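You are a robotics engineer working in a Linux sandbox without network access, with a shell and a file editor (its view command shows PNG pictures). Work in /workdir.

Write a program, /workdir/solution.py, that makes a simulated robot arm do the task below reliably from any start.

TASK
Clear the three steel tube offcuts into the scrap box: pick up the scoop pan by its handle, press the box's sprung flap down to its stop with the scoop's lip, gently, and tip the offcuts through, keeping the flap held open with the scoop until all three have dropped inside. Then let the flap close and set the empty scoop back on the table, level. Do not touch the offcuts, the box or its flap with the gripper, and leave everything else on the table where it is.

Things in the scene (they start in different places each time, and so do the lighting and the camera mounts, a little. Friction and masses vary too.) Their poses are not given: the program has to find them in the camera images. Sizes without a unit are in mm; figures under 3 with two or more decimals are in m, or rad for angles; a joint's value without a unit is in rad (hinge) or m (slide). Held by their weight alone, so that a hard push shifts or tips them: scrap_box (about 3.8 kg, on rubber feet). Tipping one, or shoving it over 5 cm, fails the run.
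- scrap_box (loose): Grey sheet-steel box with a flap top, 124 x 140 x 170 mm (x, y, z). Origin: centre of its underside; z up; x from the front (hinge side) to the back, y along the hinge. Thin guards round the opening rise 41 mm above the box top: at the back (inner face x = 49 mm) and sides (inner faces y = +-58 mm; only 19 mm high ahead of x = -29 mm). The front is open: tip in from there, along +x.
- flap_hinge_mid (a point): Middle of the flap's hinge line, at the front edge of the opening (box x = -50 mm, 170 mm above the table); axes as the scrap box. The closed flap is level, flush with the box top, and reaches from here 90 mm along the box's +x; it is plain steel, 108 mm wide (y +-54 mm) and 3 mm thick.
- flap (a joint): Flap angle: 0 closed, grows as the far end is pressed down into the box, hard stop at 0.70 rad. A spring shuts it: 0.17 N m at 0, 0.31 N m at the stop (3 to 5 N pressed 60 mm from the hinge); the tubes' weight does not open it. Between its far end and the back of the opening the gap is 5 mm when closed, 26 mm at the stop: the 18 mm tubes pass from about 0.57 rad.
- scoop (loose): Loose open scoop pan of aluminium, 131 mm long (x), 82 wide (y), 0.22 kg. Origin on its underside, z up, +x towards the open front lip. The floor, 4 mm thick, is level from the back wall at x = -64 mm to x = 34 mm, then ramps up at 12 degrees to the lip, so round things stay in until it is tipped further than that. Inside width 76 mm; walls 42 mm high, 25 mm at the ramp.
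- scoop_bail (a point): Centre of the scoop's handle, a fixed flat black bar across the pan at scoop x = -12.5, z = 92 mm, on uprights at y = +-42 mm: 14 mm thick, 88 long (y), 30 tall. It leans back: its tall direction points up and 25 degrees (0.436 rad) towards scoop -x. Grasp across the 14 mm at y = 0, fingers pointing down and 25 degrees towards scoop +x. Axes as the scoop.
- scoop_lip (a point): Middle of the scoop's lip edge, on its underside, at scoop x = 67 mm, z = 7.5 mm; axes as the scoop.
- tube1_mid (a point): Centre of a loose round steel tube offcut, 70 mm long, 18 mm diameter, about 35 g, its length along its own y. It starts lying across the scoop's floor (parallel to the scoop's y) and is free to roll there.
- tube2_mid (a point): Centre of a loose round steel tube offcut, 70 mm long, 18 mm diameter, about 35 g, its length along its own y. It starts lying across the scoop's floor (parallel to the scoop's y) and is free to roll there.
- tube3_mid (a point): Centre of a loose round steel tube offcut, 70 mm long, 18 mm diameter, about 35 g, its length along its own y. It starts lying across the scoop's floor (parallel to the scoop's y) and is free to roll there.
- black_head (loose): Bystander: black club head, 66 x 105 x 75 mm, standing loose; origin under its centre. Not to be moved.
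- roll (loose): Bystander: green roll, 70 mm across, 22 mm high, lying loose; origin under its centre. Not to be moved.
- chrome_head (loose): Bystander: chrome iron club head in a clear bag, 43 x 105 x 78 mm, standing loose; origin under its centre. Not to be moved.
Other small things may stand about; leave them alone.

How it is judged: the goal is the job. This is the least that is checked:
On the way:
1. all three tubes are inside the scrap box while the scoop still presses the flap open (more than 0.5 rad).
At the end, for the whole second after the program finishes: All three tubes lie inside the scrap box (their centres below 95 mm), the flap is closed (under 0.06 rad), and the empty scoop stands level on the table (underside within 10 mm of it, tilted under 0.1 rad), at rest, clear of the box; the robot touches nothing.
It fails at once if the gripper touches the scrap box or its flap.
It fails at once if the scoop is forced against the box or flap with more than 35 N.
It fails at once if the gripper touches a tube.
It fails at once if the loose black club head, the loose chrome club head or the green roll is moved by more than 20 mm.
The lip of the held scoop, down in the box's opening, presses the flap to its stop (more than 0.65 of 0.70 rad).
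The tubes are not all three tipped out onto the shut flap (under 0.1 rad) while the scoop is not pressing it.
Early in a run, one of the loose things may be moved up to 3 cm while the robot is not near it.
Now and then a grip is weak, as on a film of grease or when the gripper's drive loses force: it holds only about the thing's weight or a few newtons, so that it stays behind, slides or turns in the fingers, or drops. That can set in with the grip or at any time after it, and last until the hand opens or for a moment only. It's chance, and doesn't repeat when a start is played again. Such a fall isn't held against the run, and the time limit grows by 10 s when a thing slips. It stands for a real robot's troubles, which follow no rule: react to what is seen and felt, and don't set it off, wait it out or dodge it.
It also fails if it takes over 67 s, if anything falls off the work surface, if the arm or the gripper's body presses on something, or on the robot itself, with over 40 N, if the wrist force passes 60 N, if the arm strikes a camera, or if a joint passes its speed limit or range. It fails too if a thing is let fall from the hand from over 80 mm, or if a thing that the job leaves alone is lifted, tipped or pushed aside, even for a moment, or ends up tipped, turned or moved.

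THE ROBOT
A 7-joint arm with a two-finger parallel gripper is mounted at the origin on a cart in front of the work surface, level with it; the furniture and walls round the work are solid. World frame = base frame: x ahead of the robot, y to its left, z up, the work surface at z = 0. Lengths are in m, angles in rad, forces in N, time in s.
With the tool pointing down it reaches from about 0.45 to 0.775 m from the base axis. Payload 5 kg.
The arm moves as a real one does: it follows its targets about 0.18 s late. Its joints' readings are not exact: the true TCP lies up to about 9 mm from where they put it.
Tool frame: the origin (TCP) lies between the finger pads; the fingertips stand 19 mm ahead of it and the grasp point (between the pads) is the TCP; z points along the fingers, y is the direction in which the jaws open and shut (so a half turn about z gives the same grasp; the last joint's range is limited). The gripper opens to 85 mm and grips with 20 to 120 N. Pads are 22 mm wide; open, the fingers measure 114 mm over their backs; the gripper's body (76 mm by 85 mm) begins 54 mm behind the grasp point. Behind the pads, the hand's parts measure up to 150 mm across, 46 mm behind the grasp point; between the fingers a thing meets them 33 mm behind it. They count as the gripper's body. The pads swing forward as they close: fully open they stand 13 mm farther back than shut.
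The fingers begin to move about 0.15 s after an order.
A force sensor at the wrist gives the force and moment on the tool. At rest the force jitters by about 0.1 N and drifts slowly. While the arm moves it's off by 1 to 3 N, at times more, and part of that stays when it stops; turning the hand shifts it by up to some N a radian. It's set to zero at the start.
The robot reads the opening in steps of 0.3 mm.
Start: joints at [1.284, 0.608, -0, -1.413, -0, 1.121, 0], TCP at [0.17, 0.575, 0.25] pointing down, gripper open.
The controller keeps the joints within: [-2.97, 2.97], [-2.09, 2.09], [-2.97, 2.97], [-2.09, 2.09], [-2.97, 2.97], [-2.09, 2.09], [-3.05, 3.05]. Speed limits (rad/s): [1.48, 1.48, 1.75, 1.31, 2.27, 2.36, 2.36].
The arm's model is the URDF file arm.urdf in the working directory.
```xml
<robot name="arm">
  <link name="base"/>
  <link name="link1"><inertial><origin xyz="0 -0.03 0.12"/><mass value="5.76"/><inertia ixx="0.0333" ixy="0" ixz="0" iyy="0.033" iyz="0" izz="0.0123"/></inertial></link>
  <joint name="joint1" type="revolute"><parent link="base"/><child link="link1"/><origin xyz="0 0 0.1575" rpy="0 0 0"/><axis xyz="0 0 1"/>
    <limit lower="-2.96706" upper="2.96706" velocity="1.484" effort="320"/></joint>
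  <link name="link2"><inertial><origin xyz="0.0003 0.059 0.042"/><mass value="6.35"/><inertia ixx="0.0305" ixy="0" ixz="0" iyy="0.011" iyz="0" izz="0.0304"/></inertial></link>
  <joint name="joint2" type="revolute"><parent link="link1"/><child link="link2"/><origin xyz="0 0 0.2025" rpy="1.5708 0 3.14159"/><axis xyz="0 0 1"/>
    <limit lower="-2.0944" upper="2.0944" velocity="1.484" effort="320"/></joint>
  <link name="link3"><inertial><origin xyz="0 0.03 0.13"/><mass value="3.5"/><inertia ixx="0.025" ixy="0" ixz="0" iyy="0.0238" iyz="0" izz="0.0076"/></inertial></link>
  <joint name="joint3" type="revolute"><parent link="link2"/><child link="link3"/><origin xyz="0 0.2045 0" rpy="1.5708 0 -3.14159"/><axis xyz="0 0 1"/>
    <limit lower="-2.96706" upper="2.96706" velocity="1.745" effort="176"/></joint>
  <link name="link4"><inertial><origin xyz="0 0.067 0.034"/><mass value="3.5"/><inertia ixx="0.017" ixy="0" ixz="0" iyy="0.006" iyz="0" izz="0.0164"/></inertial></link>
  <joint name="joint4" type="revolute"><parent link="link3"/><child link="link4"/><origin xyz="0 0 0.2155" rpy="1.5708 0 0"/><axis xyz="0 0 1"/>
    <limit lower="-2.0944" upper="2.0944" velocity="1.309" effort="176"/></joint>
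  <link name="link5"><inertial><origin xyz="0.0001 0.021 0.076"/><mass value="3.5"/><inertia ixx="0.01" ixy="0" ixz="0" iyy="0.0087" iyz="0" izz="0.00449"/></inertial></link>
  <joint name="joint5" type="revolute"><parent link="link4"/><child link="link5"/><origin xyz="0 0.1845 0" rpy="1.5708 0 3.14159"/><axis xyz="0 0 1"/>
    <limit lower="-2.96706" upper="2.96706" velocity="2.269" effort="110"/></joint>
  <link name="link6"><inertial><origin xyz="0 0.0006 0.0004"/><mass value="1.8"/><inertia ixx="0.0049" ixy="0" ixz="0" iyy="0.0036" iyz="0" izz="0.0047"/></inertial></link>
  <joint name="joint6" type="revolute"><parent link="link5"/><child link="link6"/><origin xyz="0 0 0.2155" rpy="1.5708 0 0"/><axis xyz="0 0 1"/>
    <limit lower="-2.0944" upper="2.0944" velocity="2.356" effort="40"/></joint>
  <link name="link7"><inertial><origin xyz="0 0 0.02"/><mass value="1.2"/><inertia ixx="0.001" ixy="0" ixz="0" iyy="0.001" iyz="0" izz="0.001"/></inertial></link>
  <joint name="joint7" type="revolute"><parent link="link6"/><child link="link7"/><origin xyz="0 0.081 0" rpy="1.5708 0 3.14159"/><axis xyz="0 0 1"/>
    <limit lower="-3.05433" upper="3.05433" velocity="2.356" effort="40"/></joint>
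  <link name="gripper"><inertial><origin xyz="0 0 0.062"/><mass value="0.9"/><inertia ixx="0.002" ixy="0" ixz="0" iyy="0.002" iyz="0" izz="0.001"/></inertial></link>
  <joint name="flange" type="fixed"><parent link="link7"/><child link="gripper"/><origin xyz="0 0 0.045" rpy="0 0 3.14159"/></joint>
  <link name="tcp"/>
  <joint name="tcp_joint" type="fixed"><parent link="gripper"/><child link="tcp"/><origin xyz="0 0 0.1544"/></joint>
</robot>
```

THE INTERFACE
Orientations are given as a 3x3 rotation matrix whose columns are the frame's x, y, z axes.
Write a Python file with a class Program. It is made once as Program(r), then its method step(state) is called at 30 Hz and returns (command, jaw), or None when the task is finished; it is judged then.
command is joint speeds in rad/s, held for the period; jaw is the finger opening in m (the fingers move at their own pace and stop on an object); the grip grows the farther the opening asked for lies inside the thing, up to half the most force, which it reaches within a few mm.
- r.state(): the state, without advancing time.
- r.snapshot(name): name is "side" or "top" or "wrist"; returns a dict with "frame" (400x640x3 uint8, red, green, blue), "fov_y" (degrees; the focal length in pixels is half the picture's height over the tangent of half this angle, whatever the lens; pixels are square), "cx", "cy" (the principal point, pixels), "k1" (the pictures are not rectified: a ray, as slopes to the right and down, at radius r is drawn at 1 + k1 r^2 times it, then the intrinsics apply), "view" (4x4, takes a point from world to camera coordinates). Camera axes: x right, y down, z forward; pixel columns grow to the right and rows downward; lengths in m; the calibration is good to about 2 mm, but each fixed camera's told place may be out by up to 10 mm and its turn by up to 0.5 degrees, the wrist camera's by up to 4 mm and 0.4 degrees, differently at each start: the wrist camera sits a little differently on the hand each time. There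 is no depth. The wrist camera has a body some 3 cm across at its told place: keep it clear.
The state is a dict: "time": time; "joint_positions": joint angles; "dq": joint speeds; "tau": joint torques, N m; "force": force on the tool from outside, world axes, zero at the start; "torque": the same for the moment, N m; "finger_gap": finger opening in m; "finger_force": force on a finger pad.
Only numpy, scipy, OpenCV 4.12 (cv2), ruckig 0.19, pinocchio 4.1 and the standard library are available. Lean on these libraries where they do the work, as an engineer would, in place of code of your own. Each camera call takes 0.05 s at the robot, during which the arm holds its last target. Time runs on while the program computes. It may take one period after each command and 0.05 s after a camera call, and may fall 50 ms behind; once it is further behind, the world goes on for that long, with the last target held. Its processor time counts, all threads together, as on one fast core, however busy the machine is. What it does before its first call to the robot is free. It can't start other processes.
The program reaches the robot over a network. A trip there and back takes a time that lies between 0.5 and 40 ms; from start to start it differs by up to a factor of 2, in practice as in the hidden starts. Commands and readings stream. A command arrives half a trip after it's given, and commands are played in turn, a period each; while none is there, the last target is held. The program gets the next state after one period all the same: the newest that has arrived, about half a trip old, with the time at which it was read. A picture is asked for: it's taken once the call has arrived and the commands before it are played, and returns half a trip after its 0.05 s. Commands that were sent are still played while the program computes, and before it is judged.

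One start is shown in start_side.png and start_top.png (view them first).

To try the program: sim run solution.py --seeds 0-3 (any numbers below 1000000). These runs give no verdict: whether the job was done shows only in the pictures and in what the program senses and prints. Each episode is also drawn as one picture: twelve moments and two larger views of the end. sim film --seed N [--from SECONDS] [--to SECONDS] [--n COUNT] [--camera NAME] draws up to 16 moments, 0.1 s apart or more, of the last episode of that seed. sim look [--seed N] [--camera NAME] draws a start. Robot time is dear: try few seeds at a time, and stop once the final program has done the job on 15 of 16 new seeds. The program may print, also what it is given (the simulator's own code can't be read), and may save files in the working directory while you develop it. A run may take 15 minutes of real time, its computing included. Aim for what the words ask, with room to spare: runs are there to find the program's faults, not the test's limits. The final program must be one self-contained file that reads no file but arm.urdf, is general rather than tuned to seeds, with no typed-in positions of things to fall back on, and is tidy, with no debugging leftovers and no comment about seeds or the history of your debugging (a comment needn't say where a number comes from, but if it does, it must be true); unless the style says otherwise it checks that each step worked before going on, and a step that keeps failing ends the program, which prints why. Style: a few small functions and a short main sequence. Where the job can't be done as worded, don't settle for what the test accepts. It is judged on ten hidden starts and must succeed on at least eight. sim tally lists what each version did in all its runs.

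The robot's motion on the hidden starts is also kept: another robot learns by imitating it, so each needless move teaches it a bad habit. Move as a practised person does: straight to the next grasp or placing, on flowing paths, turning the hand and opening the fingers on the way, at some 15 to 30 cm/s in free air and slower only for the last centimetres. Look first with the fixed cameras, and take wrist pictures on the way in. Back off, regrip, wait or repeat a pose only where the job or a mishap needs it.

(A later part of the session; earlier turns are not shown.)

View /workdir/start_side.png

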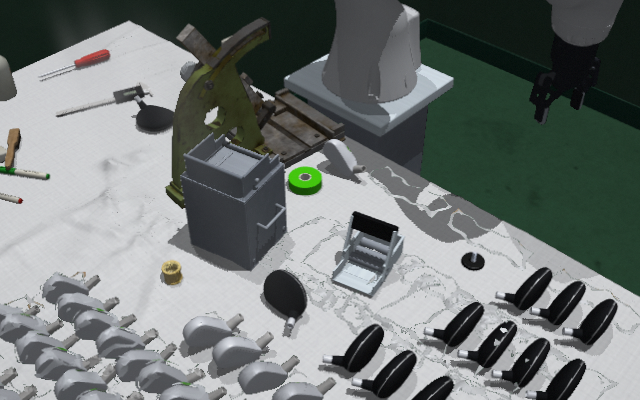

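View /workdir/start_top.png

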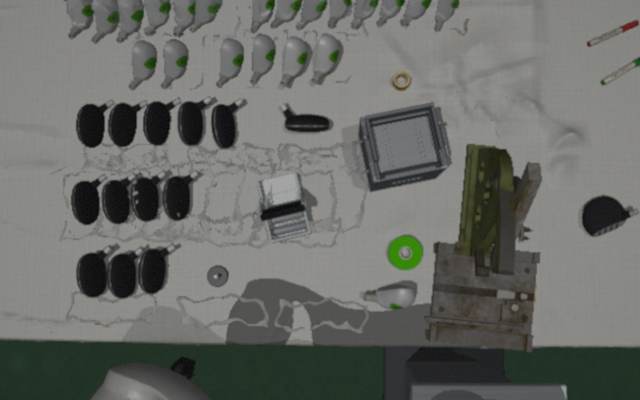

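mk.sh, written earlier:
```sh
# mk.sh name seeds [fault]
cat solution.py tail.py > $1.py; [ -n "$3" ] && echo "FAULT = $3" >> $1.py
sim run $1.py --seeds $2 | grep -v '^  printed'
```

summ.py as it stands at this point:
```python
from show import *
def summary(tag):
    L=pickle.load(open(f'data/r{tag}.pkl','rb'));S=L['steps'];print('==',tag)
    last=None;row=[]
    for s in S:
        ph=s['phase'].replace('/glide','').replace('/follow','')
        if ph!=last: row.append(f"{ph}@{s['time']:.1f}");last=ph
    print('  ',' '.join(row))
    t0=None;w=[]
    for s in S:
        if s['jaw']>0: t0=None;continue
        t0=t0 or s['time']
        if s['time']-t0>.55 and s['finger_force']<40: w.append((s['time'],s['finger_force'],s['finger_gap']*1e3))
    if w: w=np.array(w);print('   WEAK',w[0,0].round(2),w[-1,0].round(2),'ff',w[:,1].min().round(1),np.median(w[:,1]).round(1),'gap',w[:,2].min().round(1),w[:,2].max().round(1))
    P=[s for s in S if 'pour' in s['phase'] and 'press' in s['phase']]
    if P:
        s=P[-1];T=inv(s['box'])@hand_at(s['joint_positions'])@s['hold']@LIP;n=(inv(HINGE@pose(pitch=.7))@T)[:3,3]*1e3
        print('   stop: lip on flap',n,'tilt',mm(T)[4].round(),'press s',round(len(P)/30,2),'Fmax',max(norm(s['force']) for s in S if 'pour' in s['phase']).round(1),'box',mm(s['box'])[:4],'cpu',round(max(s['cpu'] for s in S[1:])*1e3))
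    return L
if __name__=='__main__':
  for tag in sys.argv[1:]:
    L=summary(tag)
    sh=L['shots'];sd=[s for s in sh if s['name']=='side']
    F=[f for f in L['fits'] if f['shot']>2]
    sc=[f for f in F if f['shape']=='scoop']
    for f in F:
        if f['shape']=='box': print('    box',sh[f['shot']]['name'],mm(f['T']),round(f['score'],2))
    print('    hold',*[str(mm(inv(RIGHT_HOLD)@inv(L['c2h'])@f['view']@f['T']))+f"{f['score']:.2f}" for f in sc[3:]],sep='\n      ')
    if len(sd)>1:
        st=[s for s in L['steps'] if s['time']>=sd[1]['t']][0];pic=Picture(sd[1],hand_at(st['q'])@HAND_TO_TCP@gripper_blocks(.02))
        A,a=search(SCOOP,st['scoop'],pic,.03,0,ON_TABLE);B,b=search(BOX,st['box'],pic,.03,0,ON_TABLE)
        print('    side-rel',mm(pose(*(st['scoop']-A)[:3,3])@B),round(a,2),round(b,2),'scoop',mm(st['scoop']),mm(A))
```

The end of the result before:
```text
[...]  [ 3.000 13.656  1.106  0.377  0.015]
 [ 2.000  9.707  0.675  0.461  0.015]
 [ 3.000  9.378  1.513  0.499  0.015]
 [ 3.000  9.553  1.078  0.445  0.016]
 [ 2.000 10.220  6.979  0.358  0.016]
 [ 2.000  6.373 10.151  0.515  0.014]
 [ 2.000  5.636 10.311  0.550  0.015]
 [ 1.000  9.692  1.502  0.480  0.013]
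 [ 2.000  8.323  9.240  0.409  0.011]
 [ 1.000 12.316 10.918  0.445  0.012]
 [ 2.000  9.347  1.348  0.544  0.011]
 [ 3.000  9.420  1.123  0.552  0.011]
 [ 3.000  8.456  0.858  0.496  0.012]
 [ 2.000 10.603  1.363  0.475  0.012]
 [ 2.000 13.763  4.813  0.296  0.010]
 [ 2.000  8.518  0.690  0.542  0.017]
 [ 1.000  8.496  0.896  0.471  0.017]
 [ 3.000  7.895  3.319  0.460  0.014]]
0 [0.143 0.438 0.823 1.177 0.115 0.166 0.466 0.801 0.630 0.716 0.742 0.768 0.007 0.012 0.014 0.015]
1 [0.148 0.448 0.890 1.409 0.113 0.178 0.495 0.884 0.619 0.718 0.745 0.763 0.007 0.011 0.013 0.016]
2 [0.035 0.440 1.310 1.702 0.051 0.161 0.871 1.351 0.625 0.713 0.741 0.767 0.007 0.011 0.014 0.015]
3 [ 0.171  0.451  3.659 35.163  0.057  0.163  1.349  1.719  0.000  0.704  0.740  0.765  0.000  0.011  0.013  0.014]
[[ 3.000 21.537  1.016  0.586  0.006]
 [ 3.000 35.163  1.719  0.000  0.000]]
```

```bash
cd /workdir; sh mk.sh d0 8 & sh mk.sh d1 9 "(3.3,99,.0139)" & sh mk.sh d2 10 "(4.7,99,.018)" & sh mk.sh d3 11 "(7.9,99,.0137)"; wait
```

```text
seed 10: ran (15.19 s, 0.15 s of it while the program computed)
  peaks (forces smoothed over 0.04 s; joint_speed as a share of its limit): {'wrist_N': 8.14, 'joint_speed': 0.41}
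    log 14019447
    At 5.2 s: the grip is weak
    Stopped: lost
seed 10 drawn, picture: /workdir/pics/film_27_10.png
1 run
seed 8: ran (17.05 s, 0.14 s of it while the program computed)
  peaks (forces smoothed over 0.04 s; joint_speed as a share of its limit): {'wrist_N': 9.81, 'joint_speed': 0.77}
    log 24180781
seed 8 drawn, picture: /workdir/pics/film_26_8.png
1 run
seed 9: ran (20.63 s, 0.13 s of it while the program computed)
  peaks (forces smoothed over 0.04 s; joint_speed as a share of its limit): {'wrist_N': 8.72, 'joint_speed': 0.7}
    log 42979856
    At 3.8 s: the grip is weak
seed 9 drawn, picture: /workdir/pics/film_24_9.png
1 run
seed 11: ran (30.02 s, 0.15 s of it while the program computed)
  peaks (forces smoothed over 0.04 s; joint_speed as a share of its limit): {'wrist_N': 8.94, 'joint_speed': 0.52}
    log 19510147
    At 8.4 s: the grip is weak
seed 11 drawn, picture: /workdir/pics/film_25_11.png
1 run
```

```bash
cd /workdir; python - <<'E'
s=open('summ.py').read();s=s[:s.index("    sh=L['shots'];sd")];open('summ.py','w').write(s)
E
python summ.py 24180781 42979856 14019447 19510147; python show.py 14019447 4.6 6.6 2| cut -c1-170; python show.py 19510147 7.8 10 3 b | cut -c1-170
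```

View /workdir/pics/film_27_10.png

View /workdir/pics/film_25_11.png

```text
== 24180781
   pick_up/go@0.0 pick_up/wait/go@3.2 carry/go@3.8 pour/go@7.1 pour/press/go@9.5 pour/press/stop_dead/go@10.6 pour/wait/go@10.7 put_down/go@11.1 put_down/press/go@14.1 put_down/press/stop_dead/go@14.7 put_down/let_go/wait/go@14.7 withdraw/go@15.1 @15.7
   stop: lip on flap [59.4  0.0 -4.7] tilt 54.0 press s 1.13 Fmax 11.0 box [606.1 200.7   3.2   8.7] cpu 57
== 42979856
   pick_up/go@0.0 pick_up/wait/go@3.1 carry/go@3.7 recover/brake/go@3.8 recover/put_down/press/go@4.0 recover/put_down/press/stop_dead/go@4.4 recover/put_down/let_go/wait/go@4.5 pick_up/go@4.8 pick_up/wait/go@5.7 carry/go@6.3 pour/go@9.7 pour/press/go@12.1 pour/press/stop_dead/go@13.4 pour/wait/go@13.5 put_down/go@13.9 put_down/press/go@17.6 put_down/press/stop_dead/go@18.2 put_down/let_go/wait/go@18.3 withdraw/go@18.6 @19.2
   WEAK 3.64 4.42 ff 2.9 3.1 gap 14.0 14.0
   stop: lip on flap [58.7 -0.0 -5.3] tilt 50.0 press s 1.4 Fmax 8.9 box [648.4 159.7   3.7   5.9] cpu 64
== 14019447
   pick_up/go@0.0 pick_up/wait/go@3.0 carry/go@3.6 recover/brake/go@5.2 recover/put_down/go@5.4 recover/put_down/press/go@9.1 recover/put_down/let_go/wait/go@12.3 recover/wait/go@12.7 @13.7
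   WEAK 4.89 12.32 ff 0.0 0.0 gap 14.6 18.0
== 19510147
   pick_up/go@0.0 pick_up/wait/go@2.9 carry/go@3.5 pour/go@6.8 recover/brake/go@8.4 recover/put_down/go@8.7 recover/put_down/press/go@12.0 recover/put_down/press/stop_dead/go@14.3 recover/put_down/let_go/wait/go@14.4 pick_up/go@14.7 pick_up/wait/go@15.6 carry/go@16.2 pour/go@19.6 pour/press/go@22.0 pour/press/stop_dead/go@23.1 pour/wait/go@23.2 put_down/go@23.6 put_down/press/go@26.8 put_down/press/stop_dead/go@27.6 put_down/let_go/wait/go@27.7 withdraw/go@28.0 @28.6
   WEAK 8.18 14.32 ff 19.1 19.2 gap 13.7 13.7
   stop: lip on flap [59.6  0.1 -5.3] tilt 55.0 press s 1.23 Fmax 9.8 box [569.9 187.6   1.2 -12.4] cpu 63
3 1.5 wrist scoop [501.4 382.3  -7.4  21.2  -0.1  -0.0] 0.6 [ 160.5  -76.0 -128.9   11.1   -7.1   -1.5]
4 2.0 wrist scoop [502.0 382.8  -6.2  20.9  -0.2  -0.1] 0.57 [ 67.2 -23.3 -99.9   2.4  -1.9  -0.2]
5 2.4 wrist scoop [501.6 382.6  -4.5  21.0  -0.3   0.0] 0.52 [ 25.7  -2.7 -49.6   0.3  -0.5   0.0]
6 3.1 top box [625.4 149.9  -0.0  -9.5  -0.0  -0.0] 0.69 
7 3.6 wrist scoop [490.1 381.0  12.8  20.4   2.2  -1.7] 0.34 [-11.7   2.5  17.1  -0.6   2.2  -1.7]
8 4.2 wrist scoop [497.6 381.1  31.6  20.6  -0.3  -0.5] 0.38 [-4.2  0.2  2.7 -0.4  0.7 -0.5]
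9 5.1 side box [634.9 136.8  -0.0  -8.8   0.0  -0.0] 0.61 
10 5.4 wrist scoop [531.7 296.7 272.2  12.6  -9.9  11.0] 0.13 [-5.4 23.8 19.6  5.5 -3.1 11.2]
11 8.1 wrist scoop [508.9 375.8 109.3  20.8  -3.2  -3.9] 0.21 [ 0.1 -7.6  7.2 -0.3 -2.4 -4.4]
12 12.7 wrist scoop [531.8 345.0 -15.5   5.7   0.0  -0.0] 0.12 [ 10.2 -45.8  -0.1 -15.7   0.5  -0.7]
4.62 carry/glide/follow/go  [-100.9  234.7  133.5   29.3   -2.8   -0.3] F [ 1.0 -0.6 -3.4] M [-28.5  80.5   1.9] gap 13.4 ff 58 cpu 0
4.69 carry/glide/follow/go  [-98.7 231.5 150.7  28.9  -3.2  -0.3] F [-0.9 -0.8 -4.2] M [-28.1  82.1   1.7] gap 13.4 ff 58 cpu 0
4.76 carry/glide/follow/go  [-96.0 227.0 167.6  28.4  -3.7  -0.2] F [-0.3  1.1 -3.6] M [-27.5  80.1   1.3] gap 13.4 ff 58 cpu 0
4.83 carry/glide/follow/go  [-92.7 221.1 183.9  27.6  -4.1  -0.2] F [ 1.4  0.8 -2.6] M [-27.1  82.9   2.1] gap 13.4 ff 58 cpu 0
4.89 carry/glide/follow/go  [-88.8 214.0 199.3  26.8  -4.4  -0.2] F [-0.7  1.6 -0.3] M [-16.1  54.6   0.6] gap 14.6 ff 0 cpu 0
4.96 carry/glide/follow/go  [-84.3 205.5 213.7  25.7  -4.8  -0.1] F [ 0.6  0.5 -0.6] M [-13.0  55.8   2.2] gap 18.0 ff 0 cpu 0
5.03 carry/glide/follow/go  [-79.1 195.7 226.8  24.5  -5.1  -0.1] F [-1.9 -1.4  0.7] M [-14.2  54.3   0.3] gap 18.0 ff 0 cpu 0
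5.09 carry/glide/follow/go  [-82.6 196.8 238.2  22.4  -5.4  -0.1] F [ 0.2 -0.5 -0.5] M [-13.8  53.7   2.1] gap 18.0 ff 0 cpu 25
5.21 recover/brake/go       [-72.6 176.5 253.6  19.9  -5.7  -0.1] F [-1.1  0.3  0.5] M [-13.8  53.1  -1.8] gap 18.0 ff 0 cpu 0
5.28 recover/brake/go       [-67.5 166.1 259.3  18.6  -5.9  -0.0] F [-0.1  0.3 -0.0] M [-8.0 58.0  3.5] gap 18.0 ff 0 cpu 0
5.34 recover/brake/go       [-61.6 154.2 264.3  17.3  -6.0  -0.0] F [ 0.6 -0.8 -0.1] M [-11.5  55.7  -2.3] gap 18.0 ff 0 cpu 0
5.41 recover/brake/go       [-55.9 142.9 268.5  16.0  -6.1  -0.0] F [ 1.2 -0.4 -1.1] M [-13.6  54.2  -2.3] gap 18.0 ff 0 cpu 0
5.53 t_down/glide/follow/go [-49.6 129.8 273.0  14.5  -6.3  -0.0] F [ 0.3 -0.7  0.1] M [-13.5  52.8  -4.0] gap 18.0 ff 0 cpu 0
5.59 t_down/glide/follow/go [-48.1 126.4 274.1  14.2  -6.3   0.0] F [-0.1 -0.2  0.7] M [-10.0  55.3  -3.1] gap 18.0 ff 0 cpu 0
5.66 t_down/glide/follow/go [-47.5 125.0 274.6  14.0  -6.3   0.0] F [-0.2 -0.2  0.1] M [-9.5 56.5 -1.8] gap 18.0 ff 0 cpu 0
5.72 t_down/glide/follow/go [-47.5 124.8 274.9  14.0  -6.2   0.0] F [-0.0 -0.5 -0.1] M [-7.5 56.2 -1.5] gap 18.0 ff 0 cpu 0
5.79 t_down/glide/follow/go [-48.0 125.8 275.0  14.1  -6.2   0.0] F [-0.5 -0.7 -0.3] M [-9.8 54.8 -1.6] gap 18.0 ff 0 cpu 0
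5.86 t_down/glide/follow/go [-48.9 127.6 275.0  14.4  -6.1   0.0] F [ 0.5 -0.4 -0.3] M [-7.3 57.0  0.1] gap 18.0 ff 0 cpu 0
5.92 t_down/glide/follow/go [-50.1 130.3 274.9  14.7  -6.0   0.0] F [ 0.1 -0.2  0.2] M [-9.5 59.5 -0.2] gap 18.0 ff 0 cpu 0
5.99 t_down/glide/follow/go [-51.8 133.7 274.9  15.1  -5.8   0.0] F [-0.6  0.4  0.3] M [-8.3 57.4 -1.4] gap 18.0 ff 0 cpu 0
6.06 t_down/glide/follow/go [-53.7 137.6 274.7  15.6  -5.6   0.0] F [-0.5 -0.2  0.5] M [-7.8 57.6 -1.0] gap 18.0 ff 0 cpu 0
6.12 t_down/glide/follow/go [-55.8 142.1 274.4  16.1  -5.4   0.0] F [-0.6 -0.8 -0.6] M [-9.4 57.8 -0.9] gap 18.0 ff 0 cpu 0
6.19 t_down/glide/follow/go [-58.2 147.0 274.0  16.7  -5.2   0.0] F [-0.8 -1.5 -0.6] M [-10.3  55.7  -0.0] gap 18.0 ff 0 cpu 0
6.26 t_down/glide/follow/go [-60.8 152.3 273.4  17.3  -4.9   0.0] F [ 0.2 -1.1 -0.4] M [-11.9  55.8  -0.7] gap 18.0 ff 0 cpu 0
6.33 t_down/glide/follow/go [-63.5 157.9 272.7  18.0  -4.7  -0.0] F [ 0.5 -0.3 -0.8] M [-12.1  53.7  -1.6] gap 18.0 ff 0 cpu 1
6.39 t_down/glide/follow/go [-66.3 163.7 271.6  18.7  -4.4  -0.0] F [-0.0 -0.7 -0.1] M [-12.1  52.7   0.8] gap 18.0 ff 0 cpu 1
6.46 t_down/glide/follow/go [-69.2 169.7 270.4  19.4  -4.1  -0.0] F [-0.5 -0.8  1.3] M [-11.0  53.3  -0.8] gap 18.0 ff 0 cpu 0
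6.53 t_down/glide/follow/go [-72.2 175.7 268.9  20.1  -3.8  -0.0] F [-0.2  0.1 -0.0] M [-12.1  53.7   0.2] gap 18.0 ff 0 cpu 0
6.59 t_down/glide/follow/go [-75.1 181.7 267.0  20.9  -3.5  -0.0] F [-0.4  0.2  0.0] M [-12.5  51.3  -0.6] gap 18.0 ff 0 cpu 0
3 1.4 wrist scoop [471.2 430.2 -10.5 -11.8  -0.2  -0.0] 0.54 [ 175.8  -19.8 -123.4    0.6   -7.6   -0.2]
4 1.9 wrist scoop [468.8 432.3  -7.3 -11.7  -0.3  -0.0] 0.58 [ 72.7  -3.3 -95.2   0.0  -2.1  -0.0]
5 2.3 wrist scoop [465.9 432.9  -4.7 -11.8  -0.2  -0.0] 0.56 [ 21.6   0.1 -45.1  -0.0  -0.4  -0.0]
6 3.0 top box [557.0 164.9   0.0 -11.7  -0.0  -0.0] 0.66 
7 3.5 wrist scoop [466.5 432.7  -1.0 -11.3  -0.4  -0.3] 0.54 [ 0.3 -0.1  3.9  0.5 -0.4 -0.2]
8 4.0 wrist scoop [466.6 432.5  32.3 -11.3  -1.2  -0.1] 0.57 [ 0.3 -0.0  3.6  0.5 -0.3 -0.1]
9 5.0 side box [571.5 182.9   0.0 -11.6   0.0   0.0] 0.59 
10 5.8 wrist scoop [518.2 220.7 242.6 -11.8  -6.0   0.1] 0.57 [ 0.3  0.3  4.3  0.2 -0.5 -0.1]
10 5.8 wrist box [570.3 186.5  -0.9 -12.5  -0.2   0.4] 0.64 
11 6.2 wrist scoop [523.3 199.9 216.5 -12.0  -4.9   0.1] 0.58 [ 0.5  0.3  4.3  0.3 -0.6 -0.0]
11 6.2 wrist box [569.9 187.7   1.6 -12.3  -0.2   0.4] 0.71 
12 8.7 wrist scoop [523.1 197.7 183.8 -12.4  42.6   0.1] 0.54 [ 0.8  0.1  6.4  0.3 -1.3  0.1]
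13 11.1 wrist scoop [470.9 414.5 172.1 -11.5   0.6  -0.7] 0.58 [ 0.9 -0.5  4.6  0.2 -0.9 -0.6]
14 14.7 wrist scoop [466.4 432.5  -1.7 -11.2  -0.2  -0.1] 0.53 [ 0.9 -0.8  3.2  0.3 -1.1 -0.7]
15 15.1 wrist scoop [466.4 432.5  -1.5 -11.2  -0.2  -0.1] 0.51 [ 0.8 -0.5  1.6  0.2 -0.7 -0.4]
16 15.3 wrist scoop [466.5 432.6  -1.5 -11.2  -0.3  -0.1] 0.53 [ 0.7 -0.1 -0.1  0.1 -0.4 -0.2]
17 15.4 wrist scoop [466.4 432.5  -1.6 -11.3  -0.2  -0.1] 0.52 [ 0.5 -0.1 -0.6 -0.0 -0.3 -0.1]
18 15.7 top box [548.2 190.0   1.6 -11.6  -0.0  -0.0] 0.71 
19 16.2 wrist scoop [468.0 432.1  -1.0 -10.9  -0.1  -0.2] 0.56 [ 1.6 -0.1  0.6  0.3 -0.1 -0.2]
20 16.8 wrist scoop [468.2 431.9  32.8 -11.0  -1.2  -0.3] 0.56 [ 1.7 -0.1  0.7  0.3 -0.3 -0.3]
21 17.7 side box [572.7 184.4   1.6 -11.7   0.0   0.0] 0.59 
22 18.6 wrist scoop [519.4 222.4 243.7 -11.7  -6.0   0.2] 0.57 [ 1.6  0.2  1.2  0.2 -0.4 -0.1]
22 18.6 wrist box [570.0 186.6   0.3 -12.4  -0.2   0.4] 0.68 
23 18.9 wrist scoop [524.0 200.9 217.9 -11.9  -4.9   0.1] 0.57 [ 1.8  0.2  1.3  0.2 -0.5 -0.1]
23 18.9 wrist box [569.9 187.6   1.2 -12.4  -0.2   0.4] 0.7 
24 23.6 wrist scoop [519.1 198.4 179.5 -12.9  54.8  -0.5] 0.51 [ 1.9 -0.2  1.4 -0.0 -0.6 -0.3]
25 26.0 wrist scoop [472.1 415.3 167.3 -10.7   0.5   0.0] 0.58 [ 1.9 -0.2  0.4  0.3 -0.3 -0.3]
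26 28.6 wrist scoop [468.0 432.3  -2.6 -10.7  -0.3   0.0] 0.57 [ 24.9  -0.4 -50.9   0.4  -0.5  -0.2]
27 28.6 top box [548.3 190.0   1.2 -11.6  -0.0  -0.0] 0.71 
7.88 pour/follow/go         [ 16.9  -0.7 164.5  -0.2  17.2  -0.2] F [-0.3 -0.6  1.0] M [ -9.1 -17.0  -0.4] gap 13.4 ff 63 cpu 0
7.98 pour/follow/go         [ 15.8  -0.5 160.9  -0.2  20.6  -0.2] F [0.3 0.5 1.1] M [-15.8 -21.4  -0.6] gap 13.4 ff 63 cpu 0
8.08 pour/follow/go         [ 14.5  -0.4 157.3  -0.2  24.1  -0.2] F [-0.0 -0.6  0.6] M [-19.5 -29.8   0.7] gap 13.4 ff 63 cpu 0
8.18 pour/follow/go         [ 13.0  -0.3 153.8  -0.2  27.6  -0.2] F [ 1.1 -0.7  0.6] M [-24.5 -42.2   1.9] gap 13.7 ff 23 cpu 0
8.28 pour/follow/go         [ 11.4  -0.2 150.6  -0.1  31.1  -0.1] F [ 1.9 -2.1  0.9] M [-25.1 -51.1   2.1] gap 13.7 ff 20 cpu 0
8.38 pour/follow/go         [  9.6  -0.0 147.5  -0.1  34.6  -0.1] F [ 0.6 -1.3  1.5] M [-27.6 -55.1   4.3] gap 13.7 ff 20 cpu 1
8.48 recover/brake/go       [  7.7   0.0 144.7  -0.1  37.9  -0.1] F [ 2.0 -0.2  0.5] M [-23.2 -64.3   2.8] gap 13.7 ff 20 cpu 0
8.58 recover/brake/go       [  5.9   0.1 142.2  -0.1  41.0  -0.1] F [ 1.6 -0.3  0.9] M [-16.8 -66.1  -2.0] gap 13.7 ff 20 cpu 0
8.68 t_down/glide/follow/go [  6.6  -0.3 142.5  -0.1  42.6   0.1] F [2.9 0.0 1.6] M [ -9.4 -93.5  -2.3] gap 13.7 ff 21 cpu 15
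8.83 t_down/glide/follow/go [  5.5  -0.5 141.5   0.0  44.2   0.2] F [ 2.8 -0.7  1.4] M [ -13.5 -104.1   -1.1] gap 13.7 ff 21 cpu 0
8.93 t_down/glide/follow/go [  5.2  -0.5 142.5   0.0  44.3   0.2] F [ 2.8 -1.1  1.0] M [ -22.6 -102.6    0.4] gap 13.7 ff 22 cpu 0
9.03 t_down/glide/follow/go [  5.1  -0.6 146.3   0.0  43.9   0.2] F [ 1.8 -1.9  0.4] M [-22.6 -95.0   2.1] gap 13.7 ff 21 cpu 1
9.13 t_down/glide/follow/go [  5.1  -0.5 153.6   0.0  42.9   0.2] F [ 1.5 -1.7 -0.2] M [-19.8 -76.9   0.3] gap 13.7 ff 20 cpu 0
9.23 t_down/glide/follow/go [  5.1  -0.4 163.7   0.0  41.3   0.2] F [ 1.6 -1.2 -0.3] M [-14.2 -59.1  -0.7] gap 13.7 ff 20 cpu 0
9.33 t_down/glide/follow/go [  5.2  -0.1 176.2   0.0  39.3   0.1] F [ 0.7  0.9 -2.8] M [-12.2 -45.2  -1.3] gap 13.7 ff 19 cpu 0
9.43 t_down/glide/follow/go [  5.3   0.6 190.3  -0.0  36.8   0.1] F [ 0.5  0.4 -2.3] M [ -8.8 -40.5  -1.6] gap 13.7 ff 19 cpu 0
9.53 t_down/glide/follow/go [  5.2   2.0 205.2  -0.0  33.9   0.1] F [ 0.7 -0.0 -2.8] M [ -8.7 -34.6  -0.6] gap 13.7 ff 19 cpu 1
9.63 t_down/glide/follow/go [  4.8   4.4 220.2  -0.0  30.7   0.1] F [ 0.2  0.2 -1.7] M [ -9.8 -24.2  -0.7] gap 13.7 ff 19 cpu 0
9.73 t_down/glide/follow/go [  3.8   8.3 234.7  -0.0  27.3   0.0] F [ 0.1 -0.1 -1.6] M [ -7.8 -16.1   1.0] gap 13.7 ff 19 cpu 0
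9.83 t_down/glide/follow/go [  2.0  14.1 247.9  -0.0  23.8  -0.0] F [ 0.1 -1.8 -0.6] M [-5.6 -6.0 -1.1] gap 13.7 ff 19 cpu 0
9.93 t_down/glide/follow/go [ -0.8  22.1 259.3  -0.0  20.2  -0.1] F [-0.6 -1.2 -0.2] M [-2.8  1.7 -1.7] gap 13.7 ff 19 cpu 0
```

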